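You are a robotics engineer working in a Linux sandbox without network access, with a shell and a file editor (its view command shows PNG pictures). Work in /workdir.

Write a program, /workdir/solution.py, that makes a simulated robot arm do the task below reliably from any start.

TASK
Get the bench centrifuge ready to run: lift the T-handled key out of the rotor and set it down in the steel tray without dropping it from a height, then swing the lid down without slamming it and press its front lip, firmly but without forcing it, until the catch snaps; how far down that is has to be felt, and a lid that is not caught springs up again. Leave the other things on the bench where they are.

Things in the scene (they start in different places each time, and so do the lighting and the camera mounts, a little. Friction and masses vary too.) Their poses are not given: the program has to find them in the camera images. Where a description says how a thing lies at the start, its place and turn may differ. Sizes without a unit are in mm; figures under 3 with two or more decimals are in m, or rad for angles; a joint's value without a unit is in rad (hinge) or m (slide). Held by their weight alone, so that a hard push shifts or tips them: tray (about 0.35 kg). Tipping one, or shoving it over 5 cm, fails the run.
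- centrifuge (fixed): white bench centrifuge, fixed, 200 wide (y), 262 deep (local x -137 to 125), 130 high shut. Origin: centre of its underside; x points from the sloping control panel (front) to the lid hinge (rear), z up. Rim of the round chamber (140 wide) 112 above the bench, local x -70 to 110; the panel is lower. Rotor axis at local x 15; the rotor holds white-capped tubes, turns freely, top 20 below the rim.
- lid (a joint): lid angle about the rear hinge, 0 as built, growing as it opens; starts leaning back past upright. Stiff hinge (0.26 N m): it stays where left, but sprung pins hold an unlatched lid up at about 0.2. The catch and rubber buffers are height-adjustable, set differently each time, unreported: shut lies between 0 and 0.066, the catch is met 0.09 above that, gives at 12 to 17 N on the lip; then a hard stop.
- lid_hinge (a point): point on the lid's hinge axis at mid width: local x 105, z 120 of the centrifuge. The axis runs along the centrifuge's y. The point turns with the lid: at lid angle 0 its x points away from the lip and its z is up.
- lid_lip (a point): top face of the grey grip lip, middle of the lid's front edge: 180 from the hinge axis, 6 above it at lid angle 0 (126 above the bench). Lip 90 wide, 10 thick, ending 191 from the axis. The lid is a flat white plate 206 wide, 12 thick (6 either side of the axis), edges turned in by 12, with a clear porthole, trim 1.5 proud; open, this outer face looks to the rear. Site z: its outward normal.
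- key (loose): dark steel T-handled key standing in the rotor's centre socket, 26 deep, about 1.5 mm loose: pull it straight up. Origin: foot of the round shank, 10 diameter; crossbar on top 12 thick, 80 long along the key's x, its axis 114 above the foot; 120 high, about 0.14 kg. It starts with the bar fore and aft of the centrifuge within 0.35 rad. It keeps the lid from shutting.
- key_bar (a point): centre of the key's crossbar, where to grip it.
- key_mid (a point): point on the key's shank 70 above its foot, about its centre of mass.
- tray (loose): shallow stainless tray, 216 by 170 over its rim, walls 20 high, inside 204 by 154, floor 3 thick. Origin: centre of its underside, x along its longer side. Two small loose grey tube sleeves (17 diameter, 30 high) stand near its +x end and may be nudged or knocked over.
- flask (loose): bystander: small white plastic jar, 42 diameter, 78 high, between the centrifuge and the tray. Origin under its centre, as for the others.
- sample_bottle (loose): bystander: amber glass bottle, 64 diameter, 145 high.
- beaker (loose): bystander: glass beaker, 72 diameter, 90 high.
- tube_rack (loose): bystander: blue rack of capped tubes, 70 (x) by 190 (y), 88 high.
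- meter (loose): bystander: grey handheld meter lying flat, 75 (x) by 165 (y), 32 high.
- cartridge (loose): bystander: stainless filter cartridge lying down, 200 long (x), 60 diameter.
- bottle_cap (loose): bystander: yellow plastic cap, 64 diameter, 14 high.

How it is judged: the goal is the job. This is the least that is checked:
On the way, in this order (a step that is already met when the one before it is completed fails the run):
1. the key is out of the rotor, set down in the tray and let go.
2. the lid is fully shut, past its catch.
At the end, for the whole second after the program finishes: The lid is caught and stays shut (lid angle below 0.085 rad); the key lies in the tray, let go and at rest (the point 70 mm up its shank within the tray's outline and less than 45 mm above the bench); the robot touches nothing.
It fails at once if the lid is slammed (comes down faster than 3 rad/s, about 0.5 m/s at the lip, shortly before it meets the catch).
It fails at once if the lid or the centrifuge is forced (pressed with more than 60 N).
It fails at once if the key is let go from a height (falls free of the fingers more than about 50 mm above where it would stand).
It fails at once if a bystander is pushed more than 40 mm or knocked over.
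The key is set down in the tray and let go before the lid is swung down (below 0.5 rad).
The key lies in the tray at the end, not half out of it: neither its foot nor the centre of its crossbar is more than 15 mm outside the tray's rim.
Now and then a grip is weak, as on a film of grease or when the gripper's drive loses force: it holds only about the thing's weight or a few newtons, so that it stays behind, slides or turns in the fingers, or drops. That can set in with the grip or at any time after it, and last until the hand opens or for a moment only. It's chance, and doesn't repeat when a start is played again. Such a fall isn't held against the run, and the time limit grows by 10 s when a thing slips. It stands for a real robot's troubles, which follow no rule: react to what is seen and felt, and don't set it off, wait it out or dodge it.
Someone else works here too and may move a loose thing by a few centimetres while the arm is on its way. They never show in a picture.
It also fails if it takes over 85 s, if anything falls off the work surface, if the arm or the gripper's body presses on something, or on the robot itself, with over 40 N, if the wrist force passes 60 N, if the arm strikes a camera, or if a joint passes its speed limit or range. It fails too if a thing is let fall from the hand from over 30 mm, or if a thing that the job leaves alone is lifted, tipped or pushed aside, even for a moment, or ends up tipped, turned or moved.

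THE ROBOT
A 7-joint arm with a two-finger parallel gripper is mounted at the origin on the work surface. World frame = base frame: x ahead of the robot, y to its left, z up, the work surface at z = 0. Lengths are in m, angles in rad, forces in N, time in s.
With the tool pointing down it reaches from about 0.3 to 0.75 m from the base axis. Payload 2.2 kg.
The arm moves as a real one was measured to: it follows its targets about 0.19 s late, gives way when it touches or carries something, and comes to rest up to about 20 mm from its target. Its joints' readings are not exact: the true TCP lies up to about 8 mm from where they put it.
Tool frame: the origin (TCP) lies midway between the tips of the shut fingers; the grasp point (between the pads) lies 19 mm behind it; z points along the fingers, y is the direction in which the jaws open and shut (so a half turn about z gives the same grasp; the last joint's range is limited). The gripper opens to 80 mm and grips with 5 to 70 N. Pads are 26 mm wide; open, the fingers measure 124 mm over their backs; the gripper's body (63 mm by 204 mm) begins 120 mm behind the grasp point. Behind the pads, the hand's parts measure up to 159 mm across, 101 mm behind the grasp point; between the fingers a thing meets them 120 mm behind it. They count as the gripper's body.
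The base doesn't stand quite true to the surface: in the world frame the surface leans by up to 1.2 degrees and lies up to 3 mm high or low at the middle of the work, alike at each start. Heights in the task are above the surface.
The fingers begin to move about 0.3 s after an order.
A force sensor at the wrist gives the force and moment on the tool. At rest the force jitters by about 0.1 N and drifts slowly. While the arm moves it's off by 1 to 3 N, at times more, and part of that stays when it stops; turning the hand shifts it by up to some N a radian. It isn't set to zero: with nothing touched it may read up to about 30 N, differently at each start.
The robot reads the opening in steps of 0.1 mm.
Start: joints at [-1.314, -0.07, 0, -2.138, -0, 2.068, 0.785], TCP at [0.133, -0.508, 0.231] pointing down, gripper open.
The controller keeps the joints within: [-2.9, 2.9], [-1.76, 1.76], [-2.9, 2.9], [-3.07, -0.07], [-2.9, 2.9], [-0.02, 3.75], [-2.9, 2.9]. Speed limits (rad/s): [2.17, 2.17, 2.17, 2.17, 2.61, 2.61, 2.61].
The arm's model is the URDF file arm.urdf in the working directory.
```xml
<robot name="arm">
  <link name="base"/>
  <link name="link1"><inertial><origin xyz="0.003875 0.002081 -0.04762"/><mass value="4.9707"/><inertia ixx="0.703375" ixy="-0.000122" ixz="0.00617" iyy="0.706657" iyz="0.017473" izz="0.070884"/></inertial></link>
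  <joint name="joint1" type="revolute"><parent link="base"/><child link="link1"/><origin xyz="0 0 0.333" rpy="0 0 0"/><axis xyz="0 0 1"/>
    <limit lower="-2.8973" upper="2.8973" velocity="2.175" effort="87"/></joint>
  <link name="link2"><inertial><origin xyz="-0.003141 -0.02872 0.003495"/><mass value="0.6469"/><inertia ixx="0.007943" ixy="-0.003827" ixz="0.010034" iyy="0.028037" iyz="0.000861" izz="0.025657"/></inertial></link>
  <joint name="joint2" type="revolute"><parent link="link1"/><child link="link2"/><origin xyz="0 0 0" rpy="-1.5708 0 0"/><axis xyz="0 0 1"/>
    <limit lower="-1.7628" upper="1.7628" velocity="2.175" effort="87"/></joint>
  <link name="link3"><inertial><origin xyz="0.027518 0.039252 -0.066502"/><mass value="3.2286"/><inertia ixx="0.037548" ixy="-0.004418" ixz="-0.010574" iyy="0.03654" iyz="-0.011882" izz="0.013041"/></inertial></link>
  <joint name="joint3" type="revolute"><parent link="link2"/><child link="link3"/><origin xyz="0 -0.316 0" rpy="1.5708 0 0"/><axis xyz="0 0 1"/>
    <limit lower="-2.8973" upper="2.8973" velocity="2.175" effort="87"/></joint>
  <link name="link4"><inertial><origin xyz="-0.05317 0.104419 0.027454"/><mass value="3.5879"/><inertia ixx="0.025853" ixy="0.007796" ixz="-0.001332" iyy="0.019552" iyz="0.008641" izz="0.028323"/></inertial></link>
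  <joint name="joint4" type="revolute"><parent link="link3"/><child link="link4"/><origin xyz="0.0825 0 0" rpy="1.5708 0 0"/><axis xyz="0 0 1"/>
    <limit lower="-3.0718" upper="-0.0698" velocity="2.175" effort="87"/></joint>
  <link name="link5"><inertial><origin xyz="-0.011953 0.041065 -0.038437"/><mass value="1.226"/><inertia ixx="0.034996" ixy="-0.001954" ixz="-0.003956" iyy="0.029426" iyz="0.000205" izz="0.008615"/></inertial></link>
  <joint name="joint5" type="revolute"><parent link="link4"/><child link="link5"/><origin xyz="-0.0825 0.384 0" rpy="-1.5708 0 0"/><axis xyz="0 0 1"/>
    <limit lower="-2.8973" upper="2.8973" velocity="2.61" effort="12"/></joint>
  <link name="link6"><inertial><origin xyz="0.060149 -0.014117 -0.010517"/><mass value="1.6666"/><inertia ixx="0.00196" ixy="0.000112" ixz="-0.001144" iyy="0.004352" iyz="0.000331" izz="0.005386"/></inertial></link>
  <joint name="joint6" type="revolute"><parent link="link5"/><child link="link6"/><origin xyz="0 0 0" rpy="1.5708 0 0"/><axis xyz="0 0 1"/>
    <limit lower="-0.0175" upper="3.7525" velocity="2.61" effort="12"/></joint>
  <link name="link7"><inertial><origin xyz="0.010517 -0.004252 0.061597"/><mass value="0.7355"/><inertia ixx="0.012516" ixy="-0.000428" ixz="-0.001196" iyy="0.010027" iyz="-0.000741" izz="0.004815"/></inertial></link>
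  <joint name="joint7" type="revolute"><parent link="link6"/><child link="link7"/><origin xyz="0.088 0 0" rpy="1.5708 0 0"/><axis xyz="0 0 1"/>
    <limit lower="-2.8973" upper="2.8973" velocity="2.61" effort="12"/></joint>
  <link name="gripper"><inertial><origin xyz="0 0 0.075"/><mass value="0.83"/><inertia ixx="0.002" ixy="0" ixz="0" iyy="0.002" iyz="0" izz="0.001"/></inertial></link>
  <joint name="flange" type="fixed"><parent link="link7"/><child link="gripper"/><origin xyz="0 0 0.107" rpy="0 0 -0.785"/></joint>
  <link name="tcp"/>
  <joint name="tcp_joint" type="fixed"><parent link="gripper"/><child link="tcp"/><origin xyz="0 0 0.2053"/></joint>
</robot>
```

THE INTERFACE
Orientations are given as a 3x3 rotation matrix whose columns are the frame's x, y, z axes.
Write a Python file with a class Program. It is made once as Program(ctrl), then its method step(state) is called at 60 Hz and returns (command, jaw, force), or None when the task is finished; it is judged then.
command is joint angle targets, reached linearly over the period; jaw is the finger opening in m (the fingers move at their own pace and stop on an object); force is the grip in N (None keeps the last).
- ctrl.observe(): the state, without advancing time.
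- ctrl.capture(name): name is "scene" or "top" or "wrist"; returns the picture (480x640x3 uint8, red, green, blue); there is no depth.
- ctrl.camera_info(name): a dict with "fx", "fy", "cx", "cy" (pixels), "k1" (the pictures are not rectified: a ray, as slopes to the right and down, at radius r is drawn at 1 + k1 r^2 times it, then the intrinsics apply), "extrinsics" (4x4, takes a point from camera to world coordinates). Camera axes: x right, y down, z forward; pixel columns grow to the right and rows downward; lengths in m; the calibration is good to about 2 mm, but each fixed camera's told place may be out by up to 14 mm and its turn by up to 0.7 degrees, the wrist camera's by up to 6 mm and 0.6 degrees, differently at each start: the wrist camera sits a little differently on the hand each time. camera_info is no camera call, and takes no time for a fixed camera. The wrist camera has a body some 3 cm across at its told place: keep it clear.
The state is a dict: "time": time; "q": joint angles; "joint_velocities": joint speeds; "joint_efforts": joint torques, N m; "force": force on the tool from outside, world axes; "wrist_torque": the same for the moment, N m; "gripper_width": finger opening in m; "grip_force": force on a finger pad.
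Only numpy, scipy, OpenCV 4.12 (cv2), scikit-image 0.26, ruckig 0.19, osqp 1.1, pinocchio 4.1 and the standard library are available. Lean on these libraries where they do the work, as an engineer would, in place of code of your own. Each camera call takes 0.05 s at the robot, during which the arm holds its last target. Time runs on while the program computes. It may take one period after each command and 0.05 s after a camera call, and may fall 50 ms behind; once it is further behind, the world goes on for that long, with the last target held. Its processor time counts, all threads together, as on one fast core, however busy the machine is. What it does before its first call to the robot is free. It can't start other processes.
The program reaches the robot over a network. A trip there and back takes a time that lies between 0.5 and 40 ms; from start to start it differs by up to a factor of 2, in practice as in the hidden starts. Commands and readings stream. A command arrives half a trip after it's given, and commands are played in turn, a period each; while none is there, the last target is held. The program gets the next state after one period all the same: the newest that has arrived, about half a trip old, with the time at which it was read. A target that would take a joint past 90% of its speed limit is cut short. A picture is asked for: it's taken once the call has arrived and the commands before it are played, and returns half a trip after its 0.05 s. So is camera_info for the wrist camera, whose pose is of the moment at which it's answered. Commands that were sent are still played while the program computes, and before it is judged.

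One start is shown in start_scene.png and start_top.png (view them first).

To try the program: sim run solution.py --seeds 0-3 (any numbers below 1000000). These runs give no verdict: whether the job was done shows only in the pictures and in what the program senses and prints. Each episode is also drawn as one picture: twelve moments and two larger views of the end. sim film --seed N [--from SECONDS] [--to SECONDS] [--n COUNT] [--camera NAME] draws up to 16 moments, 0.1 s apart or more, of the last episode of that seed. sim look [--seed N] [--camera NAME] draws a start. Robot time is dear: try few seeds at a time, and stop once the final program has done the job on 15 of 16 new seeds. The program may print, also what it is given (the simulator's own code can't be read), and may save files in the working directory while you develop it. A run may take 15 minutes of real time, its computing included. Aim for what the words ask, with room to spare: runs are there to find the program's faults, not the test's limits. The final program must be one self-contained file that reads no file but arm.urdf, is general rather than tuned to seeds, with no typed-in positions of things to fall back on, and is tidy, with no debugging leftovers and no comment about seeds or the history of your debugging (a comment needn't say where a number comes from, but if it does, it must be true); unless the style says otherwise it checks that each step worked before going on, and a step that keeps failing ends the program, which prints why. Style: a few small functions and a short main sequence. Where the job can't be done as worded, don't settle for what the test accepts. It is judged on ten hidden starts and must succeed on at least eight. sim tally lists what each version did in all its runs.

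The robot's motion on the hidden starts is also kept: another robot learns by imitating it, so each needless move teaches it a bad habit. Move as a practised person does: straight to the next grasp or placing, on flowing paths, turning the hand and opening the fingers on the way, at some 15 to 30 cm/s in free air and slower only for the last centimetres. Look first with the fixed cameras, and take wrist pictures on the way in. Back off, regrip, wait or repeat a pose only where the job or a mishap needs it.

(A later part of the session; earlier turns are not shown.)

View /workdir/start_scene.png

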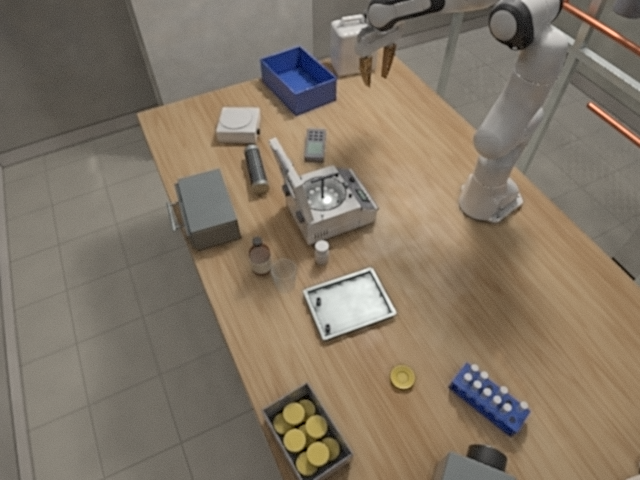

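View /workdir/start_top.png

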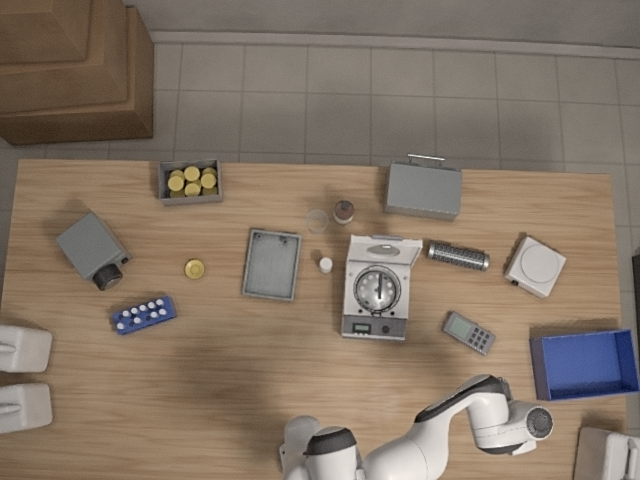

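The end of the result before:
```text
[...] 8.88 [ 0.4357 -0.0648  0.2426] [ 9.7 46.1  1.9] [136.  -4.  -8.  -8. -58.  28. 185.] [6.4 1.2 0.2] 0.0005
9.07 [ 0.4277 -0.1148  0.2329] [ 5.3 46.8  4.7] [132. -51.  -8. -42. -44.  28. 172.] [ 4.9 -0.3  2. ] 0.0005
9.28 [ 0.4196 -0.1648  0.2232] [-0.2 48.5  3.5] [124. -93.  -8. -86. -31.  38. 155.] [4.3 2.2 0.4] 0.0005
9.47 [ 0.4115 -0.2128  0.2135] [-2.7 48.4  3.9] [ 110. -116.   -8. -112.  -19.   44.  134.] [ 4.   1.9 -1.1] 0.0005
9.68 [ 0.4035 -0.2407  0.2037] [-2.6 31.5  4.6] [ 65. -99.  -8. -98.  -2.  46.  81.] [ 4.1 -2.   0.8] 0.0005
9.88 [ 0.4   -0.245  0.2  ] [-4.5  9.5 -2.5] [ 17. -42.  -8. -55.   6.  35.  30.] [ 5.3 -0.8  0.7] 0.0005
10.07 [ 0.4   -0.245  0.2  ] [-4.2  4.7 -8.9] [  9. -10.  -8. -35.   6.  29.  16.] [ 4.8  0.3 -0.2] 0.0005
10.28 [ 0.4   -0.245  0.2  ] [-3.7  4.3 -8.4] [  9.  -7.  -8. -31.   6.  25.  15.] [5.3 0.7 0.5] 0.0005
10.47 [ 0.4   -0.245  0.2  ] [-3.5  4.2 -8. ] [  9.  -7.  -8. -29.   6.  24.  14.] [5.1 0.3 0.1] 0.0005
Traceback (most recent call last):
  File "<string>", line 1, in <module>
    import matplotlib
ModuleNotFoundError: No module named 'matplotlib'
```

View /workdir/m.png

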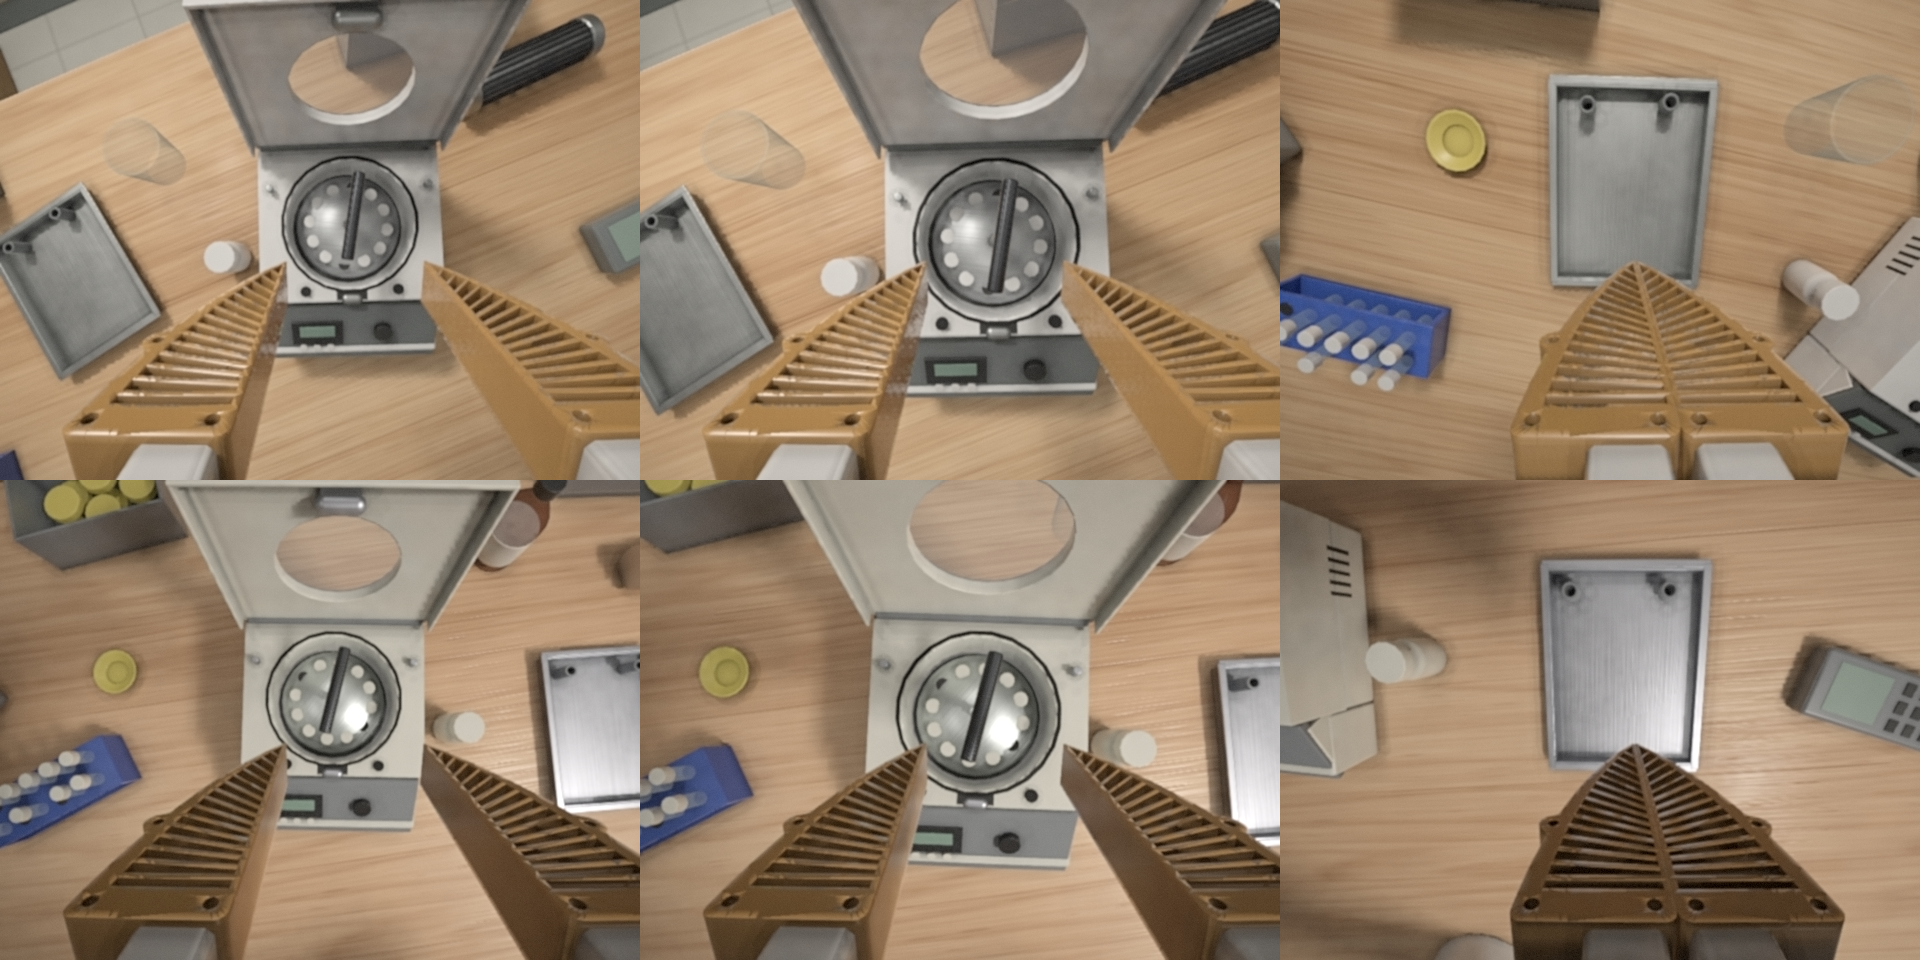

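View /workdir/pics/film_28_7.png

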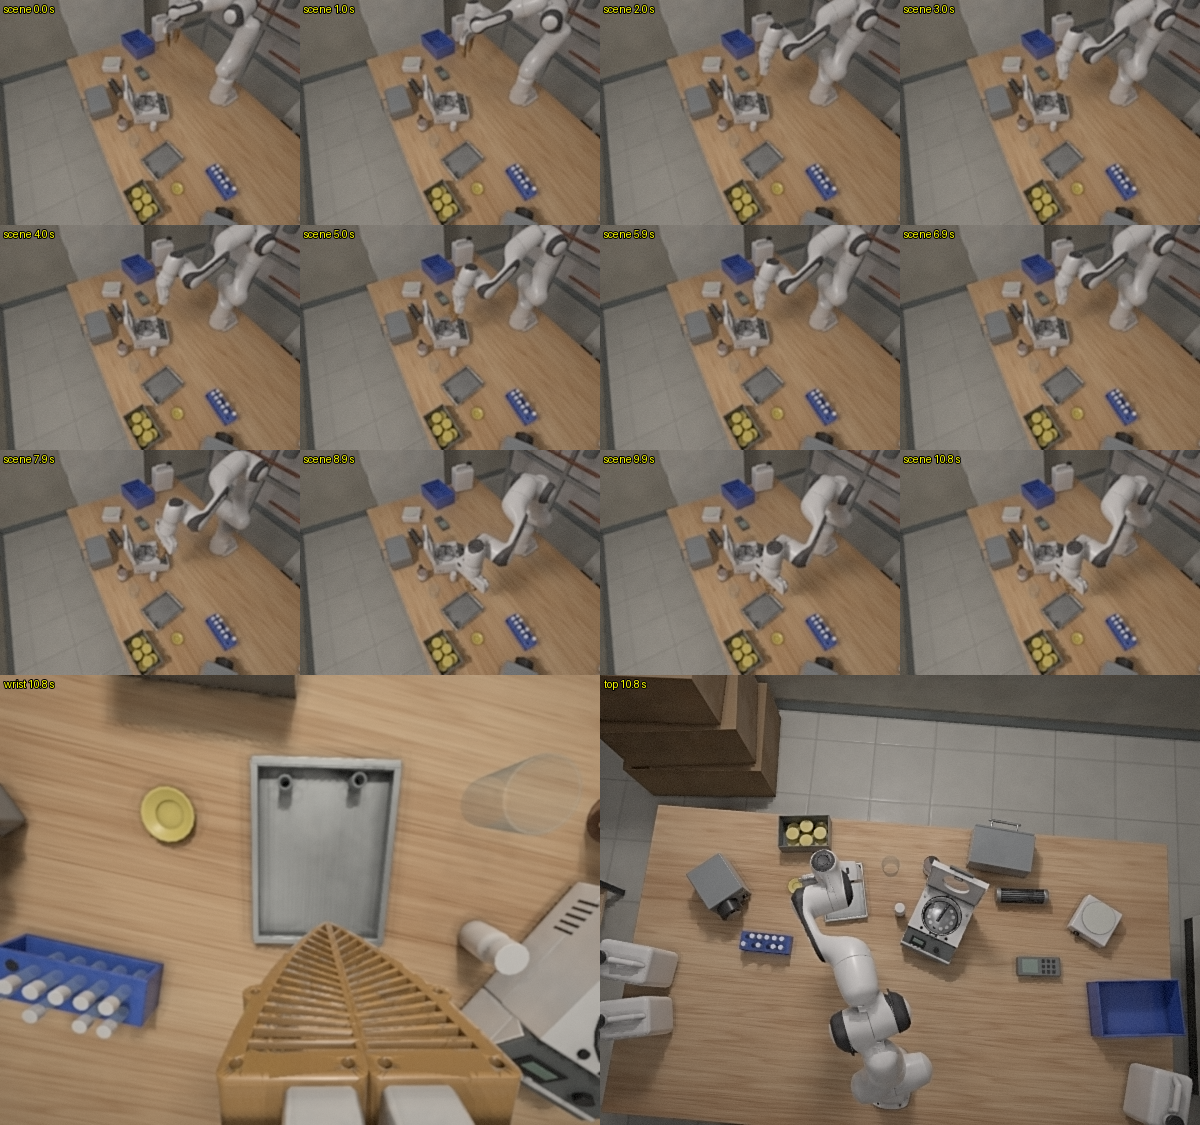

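```bash
cd /workdir; python3 - <<'E'
from u import *
from v1 import plan,findc
rows=[];A=[];B=[]
for k in (26779,2052):
    log,pics=pickle.load(open(f'd/e{k}.pkl','rb'))
    _,x,y,a=findc(*pics[0][1:3]); r=[]
    for i in (2,3):
        c=dict(pics[i][2]); T=np.eye(4);T[:2,:2]=[[np.cos(a),-np.sin(a)],[np.sin(a),np.cos(a)]];T[:2,3]=x,y
        c['extrinsics']=np.linalg.inv(T)@c['extrinsics']
        r.append(plan(pics[i][1],c,.112,(-.16,-.16),(.16,.16),.0005)[0][::-1,::-1,::-1])
    rows.append(np.hstack(r))
    q=np.array([l[0]['q'] for l in log]);v=np.array([l[0]['joint_velocities'] for l in log]);c=np.array([l[1] for l in log])
    A.append(v[3:]);B.append(c[:-3]-q[3:])
    print(np.unique(np.diff([l[0]['time'] for l in log]).round(3),return_counts=True))
A=np.vstack(A);B=np.vstack(B)
for j in range(7):
    m=abs(A[:,j])>.02;X=np.c_[A[m,j],np.sign(A[m,j]),np.ones(m.sum())];s=np.linalg.lstsq(X,B[m,j])[0];print(j,s,(X@s-B[m,j]).std())
cv2.imwrite('m.png',np.vstack(rows))
E
```

View /workdir/m.png

```text
(array([0.017, 0.067, 0.075, 0.125]), array([547,   2,   1,   1]))
(array([0.017, 0.067, 0.075, 0.125]), array([611,   1,   2,   1]))
0 [ 0.1545  0.0058 -0.0004] 0.008389259769276161
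1 [ 0.2126  0.0131 -0.0052] 0.01935176048392948
2 [ 0.1    -0.0049 -0.003 ] 0.004175287502605552
3 [0.2475 0.009  0.0109] 0.01577442720149977
4 [ 0.1729  0.0174 -0.0004] 0.0029802803367851476
5 [ 0.1585  0.0204 -0.0004] 0.011827718158529727
6 [ 0.1682  0.0139 -0.0036] 0.009252959767701649
```

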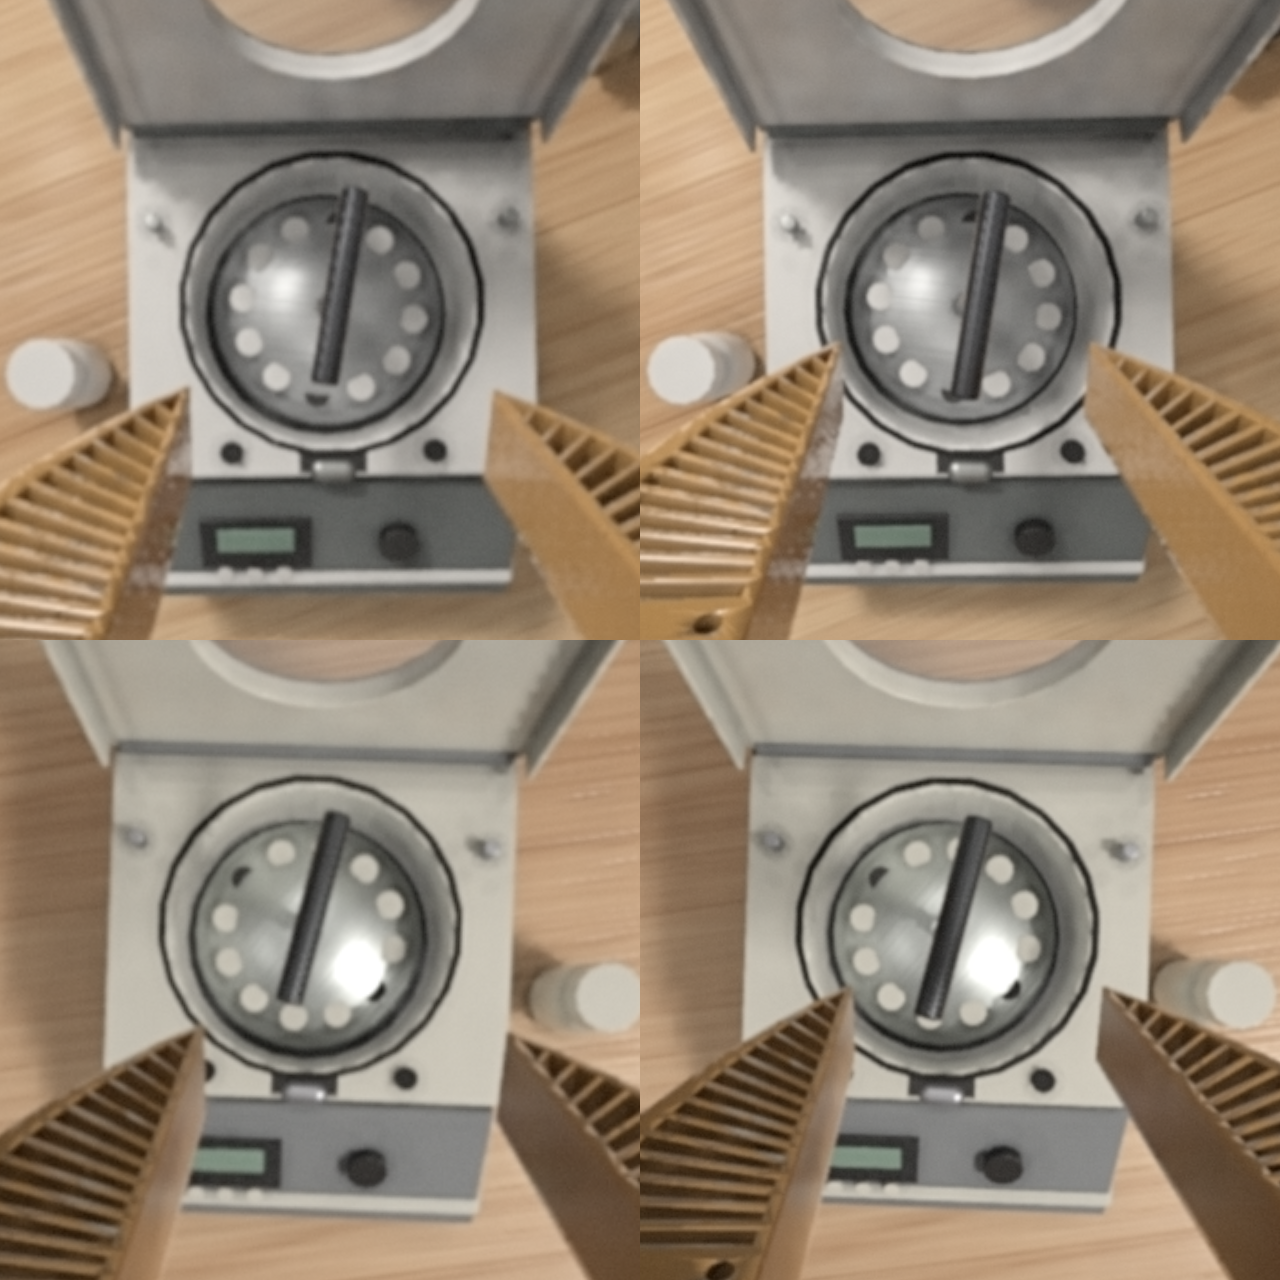

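```bash
cd /workdir; cat > p1.py <<'E'
"""Take the key out of the centrifuge, lay it in the tray, then shut and latch the lid.

A thing's pose is (x, y, z, yaw); the hand's is (x, y, z, yaw, roll, pitch), with zero
angles pointing straight down. Motions are generators that yield once per control period.
"""
import cv2
import numpy as np
import pinocchio as pin
import ruckig
from scipy.optimize import least_squares
from scipy.spatial.transform import Rotation

cv2.setNumThreads(1)

# Centrifuge, in its own frame.
DECK_Z, DECK_FRONT, DECK_HALF = 0.112, -0.072, 0.100
ROTOR_X, SEAL_RADIUS = 0.015, 0.074
BAR_IN_SOCKET = np.array([ROTOR_X, 0.0, 0.180])
HINGE = np.array([0.105, 0.0, 0.120])
LID_HALF, LID_FACE, LIP_RADIUS, LIP_END = 0.103, 0.006, 0.180, 0.191
# Key and tray.
SHANK, BAR_HALF, BAR_RADIUS = 0.114, 0.040, 0.006
TRAY_HALF, TRAY_RIM, TRAY_FLOOR = np.array([0.108, 0.085]), 0.020, 0.003
# Points of the hand, in the tool frame.
GRASP_POINT = np.array([0.0, 0.0, -0.019])
TIP_CORNER = np.array([-0.011, 0.0, 0.0])

PERIOD = 1 / 60
DOWN = np.diag([1.0, -1.0, -1.0])


class Failure(Exception):
    """A step of the job could not be done."""


# ---------------------------------------------------------------- geometry

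def points(x, y, z):
    return np.stack(np.broadcast_arrays(x, y, z), axis=-1).astype(float)


def yaw_matrix(yaw):
    return pin.rpy.rpyToMatrix(0.0, 0.0, float(yaw))


def to_world(pose, local):
    return np.asarray(local) @ yaw_matrix(pose[3]).T + pose[:3]


def to_local(pose, world):
    return (np.asarray(world) - pose[:3]) @ yaw_matrix(pose[3])


def lid_point(angle, radius, y=0.0, out=LID_FACE):
    """Point in the centrifuge's frame, `radius` along the lid and `out` of its mid plane."""
    c, s = np.cos(angle), np.sin(angle)
    return HINGE + points(out * s - radius * c, y, out * c + radius * s)


def hand_matrix(angles):
    return Rotation.from_euler("ZXY", angles).as_matrix() @ DOWN


def hand_pose(place, angles, part=GRASP_POINT):
    """Hand pose that puts the given part of the hand at `place`."""
    return np.r_[place - hand_matrix(angles) @ part, angles]


def raised(pose, height):
    return pose + height * np.eye(len(pose))[2]


# ------------------------------------------------------------------ vision

class View:
    """A calibrated picture whose brightness and greyness can be read at world points."""

    def __init__(self, image, info):
        self.info = info
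        red, green, blue = cv2.split(cv2.GaussianBlur(image.astype(np.float32), (3, 3), 0.6))
        self.light = cv2.log(green + 20)
        warmth = (red - blue) / (red + blue + 10)
        wood = np.percentile(warmth[::8, ::8], 65)
        self.grey = np.clip(1.7 - 2 * warmth / wood, 0, 1).astype(np.float32)
        self.hidden = np.zeros_like(green)

    def project(self, world):
        info, frame = self.info, self.info["extrinsics"]
        local = (world - frame[:3, 3]) @ frame[:3, :3]
        slope = local[..., :2] / np.maximum(local[..., 2:], 1e-3)
        slope *= 1 + info["k1"] * np.minimum(slope[..., :1] ** 2 + slope[..., 1:] ** 2, 3)
        return (slope * [info["fx"], info["fy"]] + [info["cx"], info["cy"]]).astype(np.float32)

    def read(self, layer, world):
        pixels = self.project(world).reshape(-1, world.shape[-2], 2)
        values = cv2.remap(layer, pixels, None, cv2.INTER_LINEAR, borderMode=cv2.BORDER_REPLICATE)
        return values.reshape(world.shape[:-1])

    def sees(self, world):
        return self.read(self.hidden, world) == 0

    def hide_fingers(self, tool, width):
        """Mark the fingers and the picture's border as showing nothing of the scene."""
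        outline = np.array([(x, y, z) for x in (-0.018, 0.018) for y, z in
                            ((-0.004, 0.004), (0.006, 0.004), (0.028, -0.05),
                             (0.040, -0.13), (-0.004, -0.13))]) + [0, width / 2, 0]
        for side in (-1, 1):
            pixels = self.project(outline * [1, side, 1] @ tool.rotation.T + tool.translation)
            cv2.fillConvexPoly(self.hidden, cv2.convexHull(pixels.astype(np.int32)), 1)
        self.hidden[[0, -1]] = self.hidden[:, [0, -1]] = 1


def grid(half_x, half_y, step):
    """Level square grid of points about the origin."""
    nx, ny = round(half_x / step), round(half_y / step)
    return points(np.arange(-nx, nx + 1)[:, None], np.arange(-ny, ny + 1), 0) * step


def match(view, pattern, height, near, step=0.005, size=0.15):
    """Best pose and score of a flat pattern, close to the pose `near` or anywhere in reach."""
    if near is None:
        near, span, yaws = np.array([0.5, 0, 0, 0]), (0.28, 0.5), np.arange(-1.2, 1.21, 0.08)
    else:
        span, yaws = (0.08, 0.08), near[3] + np.arange(-0.32, 0.33, 0.08)
    plane = grid(span[0] + size, span[1] + size, step) + near[:3] + [0, 0, height]
    seen = view.sees(plane).astype(np.float32)
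    plans = {}
    best = (-1.0, near)
    for yaw in yaws:
        local = grid(size, size, step) @ yaw_matrix(yaw)
        scores = []
        for layer, (values, mask) in pattern(local[..., 0], local[..., 1]).items():
            if layer not in plans:
                plan = view.read(getattr(view, layer), plane) * seen
                mean = cv2.blur(plan, (15, 15)) / (cv2.blur(seen, (15, 15)) + 1e-6)
                plans[layer] = (plan - mean) * seen
            template = ((values - values[mask].mean()) * mask).astype(np.float32)
            scores.append(cv2.matchTemplate(plans[layer], template, cv2.TM_CCORR_NORMED))
        _, score, _, (j, i) = cv2.minMaxLoc(np.mean(scores, axis=0))
        if score > best[0]:
            best = (score, np.r_[plane[i, j, :2] + size, near[2], yaw])
    return best


def centrifuge_pattern(x, y):
    radius = np.hypot(x - ROTOR_X, y)
    light = np.select([radius < 0.05, radius < 0.076, x < DECK_FRONT], [0.7, 0.4, 0.4], 1.0)
    outside = np.maximum(-0.14 - x, abs(y) - DECK_HALF)
    return {"light": (light, (outside < -0.003) & (x < 0.095)),
            "grey": (1.0 * (outside < 0), (abs(outside) < 0.02) & (x < 0.11))}


def tray_pattern(x, y):
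    outside = np.maximum(abs(x) - TRAY_HALF[0], abs(y) - TRAY_HALF[1])
    return {"grey": (1.0 * (outside < 0), abs(outside) < 0.02)}


def straight_edge(start, end, normal):
    return np.linspace(start, end, 16), np.tile(normal, (16, 1))


def fit_edges(view, pose, edges, free_height):
    """Refine a pose on edges, each (layer, kernel, points, normals); also the share that fit."""
    start = pose
    for reach in (0.010, 0.005):
        offsets = np.arange(-reach - 0.003, reach + 0.0035, 0.001)
        found = []
        for layer, kernel, local, normals in edges:
            probes = to_world(pose, local[:, None] + offsets[:, None] * normals[:, None])
            response = cv2.filter2D(view.read(layer, probes), -1, np.float32([kernel]))[:, 3:-3]
            peaks = probes[np.arange(len(local)), response.argmax(axis=1) + 3]
            across = view.project(probes[:, -1]) - view.project(probes[:, 0])
            across /= np.linalg.norm(across, axis=1, keepdims=True)
            found.append(np.c_[local, view.project(peaks), across][view.sees(probes).all(axis=1)])
        local, pixels, across = np.split(np.vstack(found), [3, 5], axis=1)
        prior = np.array([10, 10, 60 if free_height else 1e4, 1])

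        def misfit(p):
            slip = (view.project(to_world(p, local)) - pixels) * across
            return np.r_[slip.sum(axis=1), prior * (p - start)]

        def slopes(p):
            return np.transpose([misfit(p + d) - misfit(p - d) for d in 1e-3 * np.eye(4)]) / 2e-3

        fit = least_squares(misfit, pose, slopes, loss="soft_l1", f_scale=0.5, max_nfev=8)
        pose = fit.x
    return pose, np.sum(abs(fit.fun[:-4]) < 1.5) / sum(len(edge[2]) for edge in edges)


FALLING, DARK_LINE = (1, 2, 2, 0, -2, -2, -1), (2, 1, -1.5, -3, -1.5, 1, 2)


def find_centrifuge(view, near=None):
    """Pose of the centrifuge from its black seal ring and the edges of its deck, or None."""
    score, pose = match(view, centrifuge_pattern, DECK_Z, near)
    turn = np.linspace(-2.8, 2.8, 48)
    radial = points(np.cos(turn), np.sin(turn), 0)
    edges = [(view.light, DARK_LINE, SEAL_RADIUS * radial + [ROTOR_X, 0, DECK_Z], radial)]
    for s in (-1, 1):
        edges.append((view.light, FALLING, *straight_edge(
            (DECK_FRONT, s * 0.025, DECK_Z), (DECK_FRONT, s * 0.09, DECK_Z), (-1, 0, 0))))
    pose, share = fit_edges(view, pose, edges, near is not None)
    DBG('cent', score, share, pose)
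    return pose if score > 0.2 and share > 0.45 else None


def find_tray(view, near=None):
    """Pose of the tray from the outline of its rim against the wood, or None."""
    score, pose = match(view, tray_pattern, TRAY_RIM, near)
    (x, y), z = TRAY_HALF, TRAY_RIM
    sides = [straight_edge((s * x, -0.9 * y, z), (s * x, 0.9 * y, z), (s, 0, 0)) for s in (-1, 1)]
    sides += [straight_edge((-0.9 * x, s * y, z), (0.9 * x, s * y, z), (0, s, 0)) for s in (-1, 1)]
    pose, share = fit_edges(view, pose, [(view.grey, FALLING, *side) for side in sides], False)
    DBG('tray', score, share, pose)
    return pose if score > 0.35 and share > 0.4 else None


def find_bar(view, centrifuge):
    """Yaw of the crossbar of the key standing in the rotor, or None if it isn't there."""
    turns, shifts = np.arange(-1.5, 1.5, 0.03), np.arange(-0.008, 0.0081, 0.001)
    along = np.linspace(-0.036, 0.036, 13)
    across = BAR_RADIUS * np.array([-1.3, -0.7, 0.7, 1.3])
    flat = points(along, shifts[:, None, None] + across[:, None], 0)
    probes = np.array([flat @ yaw_matrix(turn).T for turn in turns]) + BAR_IN_SOCKET
    light = view.read(view.light, to_world(centrifuge, probes))
    contrast = np.clip(light[:, :, [0, 3]] - light[:, :, [1, 2]], -0.3, 0.3)
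    score = contrast.mean(axis=3).min(axis=2).max(axis=1)
    DBG('bar', score.max(), np.median(score), turns[score.argmax()], shifts[contrast.mean(axis=3).min(axis=2)[score.argmax()].argmax()])
    good = score > 0.9 * score.max()
    return centrifuge[3] + np.median(turns[good]) if score.max() > 0.15 else None


def open_lid_angle(view, centrifuge):
    """Angle of the open lid seen from above: its grey lip interrupts its white front edge."""
    angles = np.arange(1.45, 2.3, 0.01)

    def strip(layer, y, out):
        y = np.r_[y, -y]
        local = lid_point(angles[:, None], LIP_END - 0.002, y, out)
        return view.read(layer, to_world(centrifuge, local)).mean(axis=1)

    lip, edge = np.linspace(0.005, 0.04, 8), np.linspace(0.055, 0.095, 8)
    score = strip(view.light, edge, -0.004) - strip(view.light, lip, 0.001)
    score += 0.5 * (strip(view.grey, edge, -0.004) - strip(view.grey, edge, 0.014))
    DBG('lid', score.max(), angles[score.argmax()])
    return angles[score.argmax()]
E
cat > t1.py <<'E'
import builtins,time; builtins.DBG=lambda *a:print(*[np.round(x,3) if not isinstance(x,str) else x for x in a],end=' | ')
from u import *; from p1 import *
out=[]
def dots(im,v,P,col=(0,0,255),k=1):
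    for p in v.project(P).reshape(-1,2): cv2.circle(im,tuple(((p+.5)*k-.5).round().astype(int)),1,col,-1)
tt=np.linspace(0,6.28,20); ring=points(.015+.074*np.cos(tt),.074*np.sin(tt),.112)
for i in range(24):
    img,c=L(i)['top'];t=time.process_time(); v=View(img,c); C=find_centrifuge(v); T=find_tray(v)
    if C is None: print();continue
    a=open_lid_angle(v,C); print(i,round(time.process_time()-t,3))
    im=cv2.resize(img[...,::-1],None,fx=2,fy=2,interpolation=cv2.INTER_CUBIC); dots(im,v,to_world(C,ring),k=2); dots(im,v,to_world(C,lid_point(a,.189,np.linspace(-.103,.103,7),.001)),k=2)
    x,y=(v.project(to_world(C,[0.02,0,.15]))*2).astype(int); out.append(im[y-140:y+140,x-125:x+125])
cv2.imwrite('m.png',np.vstack([np.hstack(out[i:i+6]) for i in range(0,len(out)-5,6)]))
for k in (26779,2052):
    log,pics=pickle.load(open(f'd/e{k}.pkl','rb'))
    v=View(*pics[0][1:3]);C=find_centrifuge(v); T=find_tray(v);print()
    for i in (2,3,4,5):
        t=time.process_time();v=View(*pics[i][1:3]); v.hide_fingers(pin.SE3(fk(pics[i][3]['q'])),pics[i][3]['gripper_width'])
        if i<5: c=find_centrifuge(v,C); c is None or find_bar(v,c)
        else: find_tray(v,T)
        print(round(time.process_time()-t,3))
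        if i in(3,5):cv2.imwrite(f'w{i}.png',pics[i][1][...,::-1]*(1-.4*v.hidden[...,None]))
cv2.imwrite('w.png',np.hstack([cv2.imread('w3.png'),cv2.imread('w5.png')]))
E
OMP_NUM_THREADS=1 python3 t1.py
```

View /workdir/m.png

View /workdir/w.png

```text
cent 0.598 0.9 [ 0.485  0.146 -0.    -0.068] | tray 0.727 0.875 [ 0.624 -0.19   0.     0.122] | lid 0.793 1.68 | 0 0.108
cent 0.531 0.975 [ 0.448 -0.296 -0.     0.15 ] | tray 0.725 0.906 [ 0.592  0.343  0.    -0.055] | lid 0.661 1.66 | 1 0.103
cent 0.62 0.862 [ 0.451  0.217 -0.    -0.449] | tray 0.757 0.906 [ 0.517 -0.255  0.    -0.271] | lid 1.031 1.66 | 2 0.098
cent 0.594 0.838 [ 0.426 -0.106 -0.     0.321] | tray 0.731 0.797 [ 0.561  0.23   0.    -0.202] | lid 1.031 1.66 | 3 0.097
cent 0.526 1.0 [ 0.483  0.275 -0.    -0.424] | tray 0.69 0.797 [ 0.483 -0.114  0.    -0.203] | lid 0.948 1.72 | 4 0.099
cent 0.585 0.9 [ 0.438 -0.147 -0.     0.065] | tray 0.76 1.0 [ 0.574  0.207  0.    -0.284] | lid 1.015 1.64 | 5 0.103
cent 0.581 0.925 [ 0.422  0.127 -0.    -0.145] | tray 0.707 0.766 [ 0.518 -0.192  0.    -0.095] | lid 0.814 1.68 | 6 0.102
cent 0.568 0.988 [ 0.553 -0.136 -0.    -0.346] | tray 0.699 0.812 [0.642 0.243 0.    0.204] | lid 1.305 1.75 | 7 0.101
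cent 0.594 0.9 [ 0.507  0.135 -0.    -0.172] | tray 0.724 0.75 [ 0.429 -0.246  0.    -0.078] | lid 0.941 1.71 | 8 0.099
cent 0.606 0.9 [ 0.469 -0.104 -0.     0.281] | tray 0.77 0.984 [0.578 0.213 0.    0.242] | lid 0.944 1.73 | 9 0.104
cent 0.572 0.9 [ 0.499  0.195 -0.    -0.146] | tray 0.755 0.969 [ 0.534 -0.225  0.     0.202] | lid 0.854 1.75 | 10 0.104
cent 0.616 0.862 [ 0.408  0.087 -0.    -0.183] | tray 0.71 0.75 [ 0.477 -0.264  0.    -0.218] | lid 0.969 1.71 | 11 0.105
cent 0.543 0.95 [ 0.577 -0.095 -0.    -0.321] | tray 0.743 0.75 [ 0.609  0.239  0.    -0.24 ] | lid 1.168 1.64 | 12 0.102
cent 0.573 0.925 [ 0.508 -0.285 -0.    -0.417] | tray 0.667 0.75 [ 0.528  0.345  0.    -0.302] | lid 0.828 1.68 | 13 0.101
cent 0.558 0.95 [ 0.456 -0.077 -0.     0.248] | tray 0.697 0.797 [0.518 0.223 0.    0.138] | lid 1.208 1.66 | 14 0.104
cent 0.597 0.938 [ 0.454  0.172 -0.    -0.421] | tray 0.694 0.75 [ 0.414 -0.165  0.    -0.086] | lid 1.158 1.76 | 15 0.099
cent 0.453 0.988 [ 0.53   0.297 -0.    -0.312] | tray 0.659 0.812 [ 0.511 -0.192  0.    -0.182] | lid 1.052 1.63 | 16 0.097
cent 0.61 0.925 [ 0.451  0.092 -0.    -0.441] | tray 0.806 1.0 [ 0.37  -0.241  0.     0.065] | lid 0.891 1.66 | 17 0.098
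cent 0.566 0.962 [ 0.461 -0.242 -0.    -0.278] | tray 0.716 0.766 [0.623 0.326 0.    0.042] | lid 0.802 1.69 | 18 0.099
cent 0.519 0.975 [ 0.488 -0.281 -0.    -0.732] | tray 0.786 0.969 [ 0.463  0.242  0.    -0.268] | lid 1.106 1.64 | 19 0.102
cent 0.583 0.888 [ 0.441 -0.24  -0.    -0.139] | tray 0.678 0.75 [0.469 0.278 0.    0.297] | lid 0.868 1.65 | 20 0.097
cent 0.596 0.838 [ 0.434  0.128 -0.    -0.49 ] | tray 0.664 0.75 [ 0.633 -0.138  0.    -0.233] | lid 0.994 1.67 | 21 0.097
cent 0.549 0.988 [ 0.449 -0.249 -0.    -0.245] | tray 0.634 0.75 [0.534 0.173 0.    0.196] | lid 1.019 1.75 | 22 0.099
cent 0.555 0.962 [ 0.443  0.252 -0.    -0.113] | tray 0.69 0.75 [ 0.484 -0.251  0.    -0.176] | lid 1.25 1.72 | 23 0.102
cent 0.567 0.912 [ 0.552 -0.137 -0.    -0.345] | tray 0.699 0.812 [0.642 0.243 0.    0.201] | 
cent 0.349 0.762 [ 0.546 -0.138  0.001 -0.364] | bar 0.268 0.024 -0.18 0.002 | 0.037
cent 0.281 0.25 [ 0.564 -0.143 -0.002 -0.37 ] | 0.028
cent 0.368 0.525 [ 0.546 -0.137  0.003 -0.381] | bar 0.216 0.026 -0.15 0.001 | 0.037
tray 0.722 0.672 [0.65  0.24  0.    0.186] | 0.02
cent 0.593 0.912 [ 0.507  0.135 -0.    -0.171] | tray 0.723 0.75 [ 0.429 -0.246  0.    -0.078] | 
cent 0.401 0.75 [ 0.507  0.14   0.    -0.175] | bar 0.294 0.005 -0.24 0.001 | 0.032
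cent 0.325 0.225 [ 0.522  0.143 -0.006 -0.42 ] | 0.025
cent 0.412 0.638 [ 0.507  0.141  0.002 -0.209] | bar 0.279 0.009 -0.21 0.001 | 0.032
tray 0.675 0.391 [ 0.433 -0.243  0.    -0.09 ] | 0.018
[ WARN:0@3.402] global loadsave.cpp:1063 imwrite_ Unsupported depth image for selected encoder is fallbacked to CV_8U.
```

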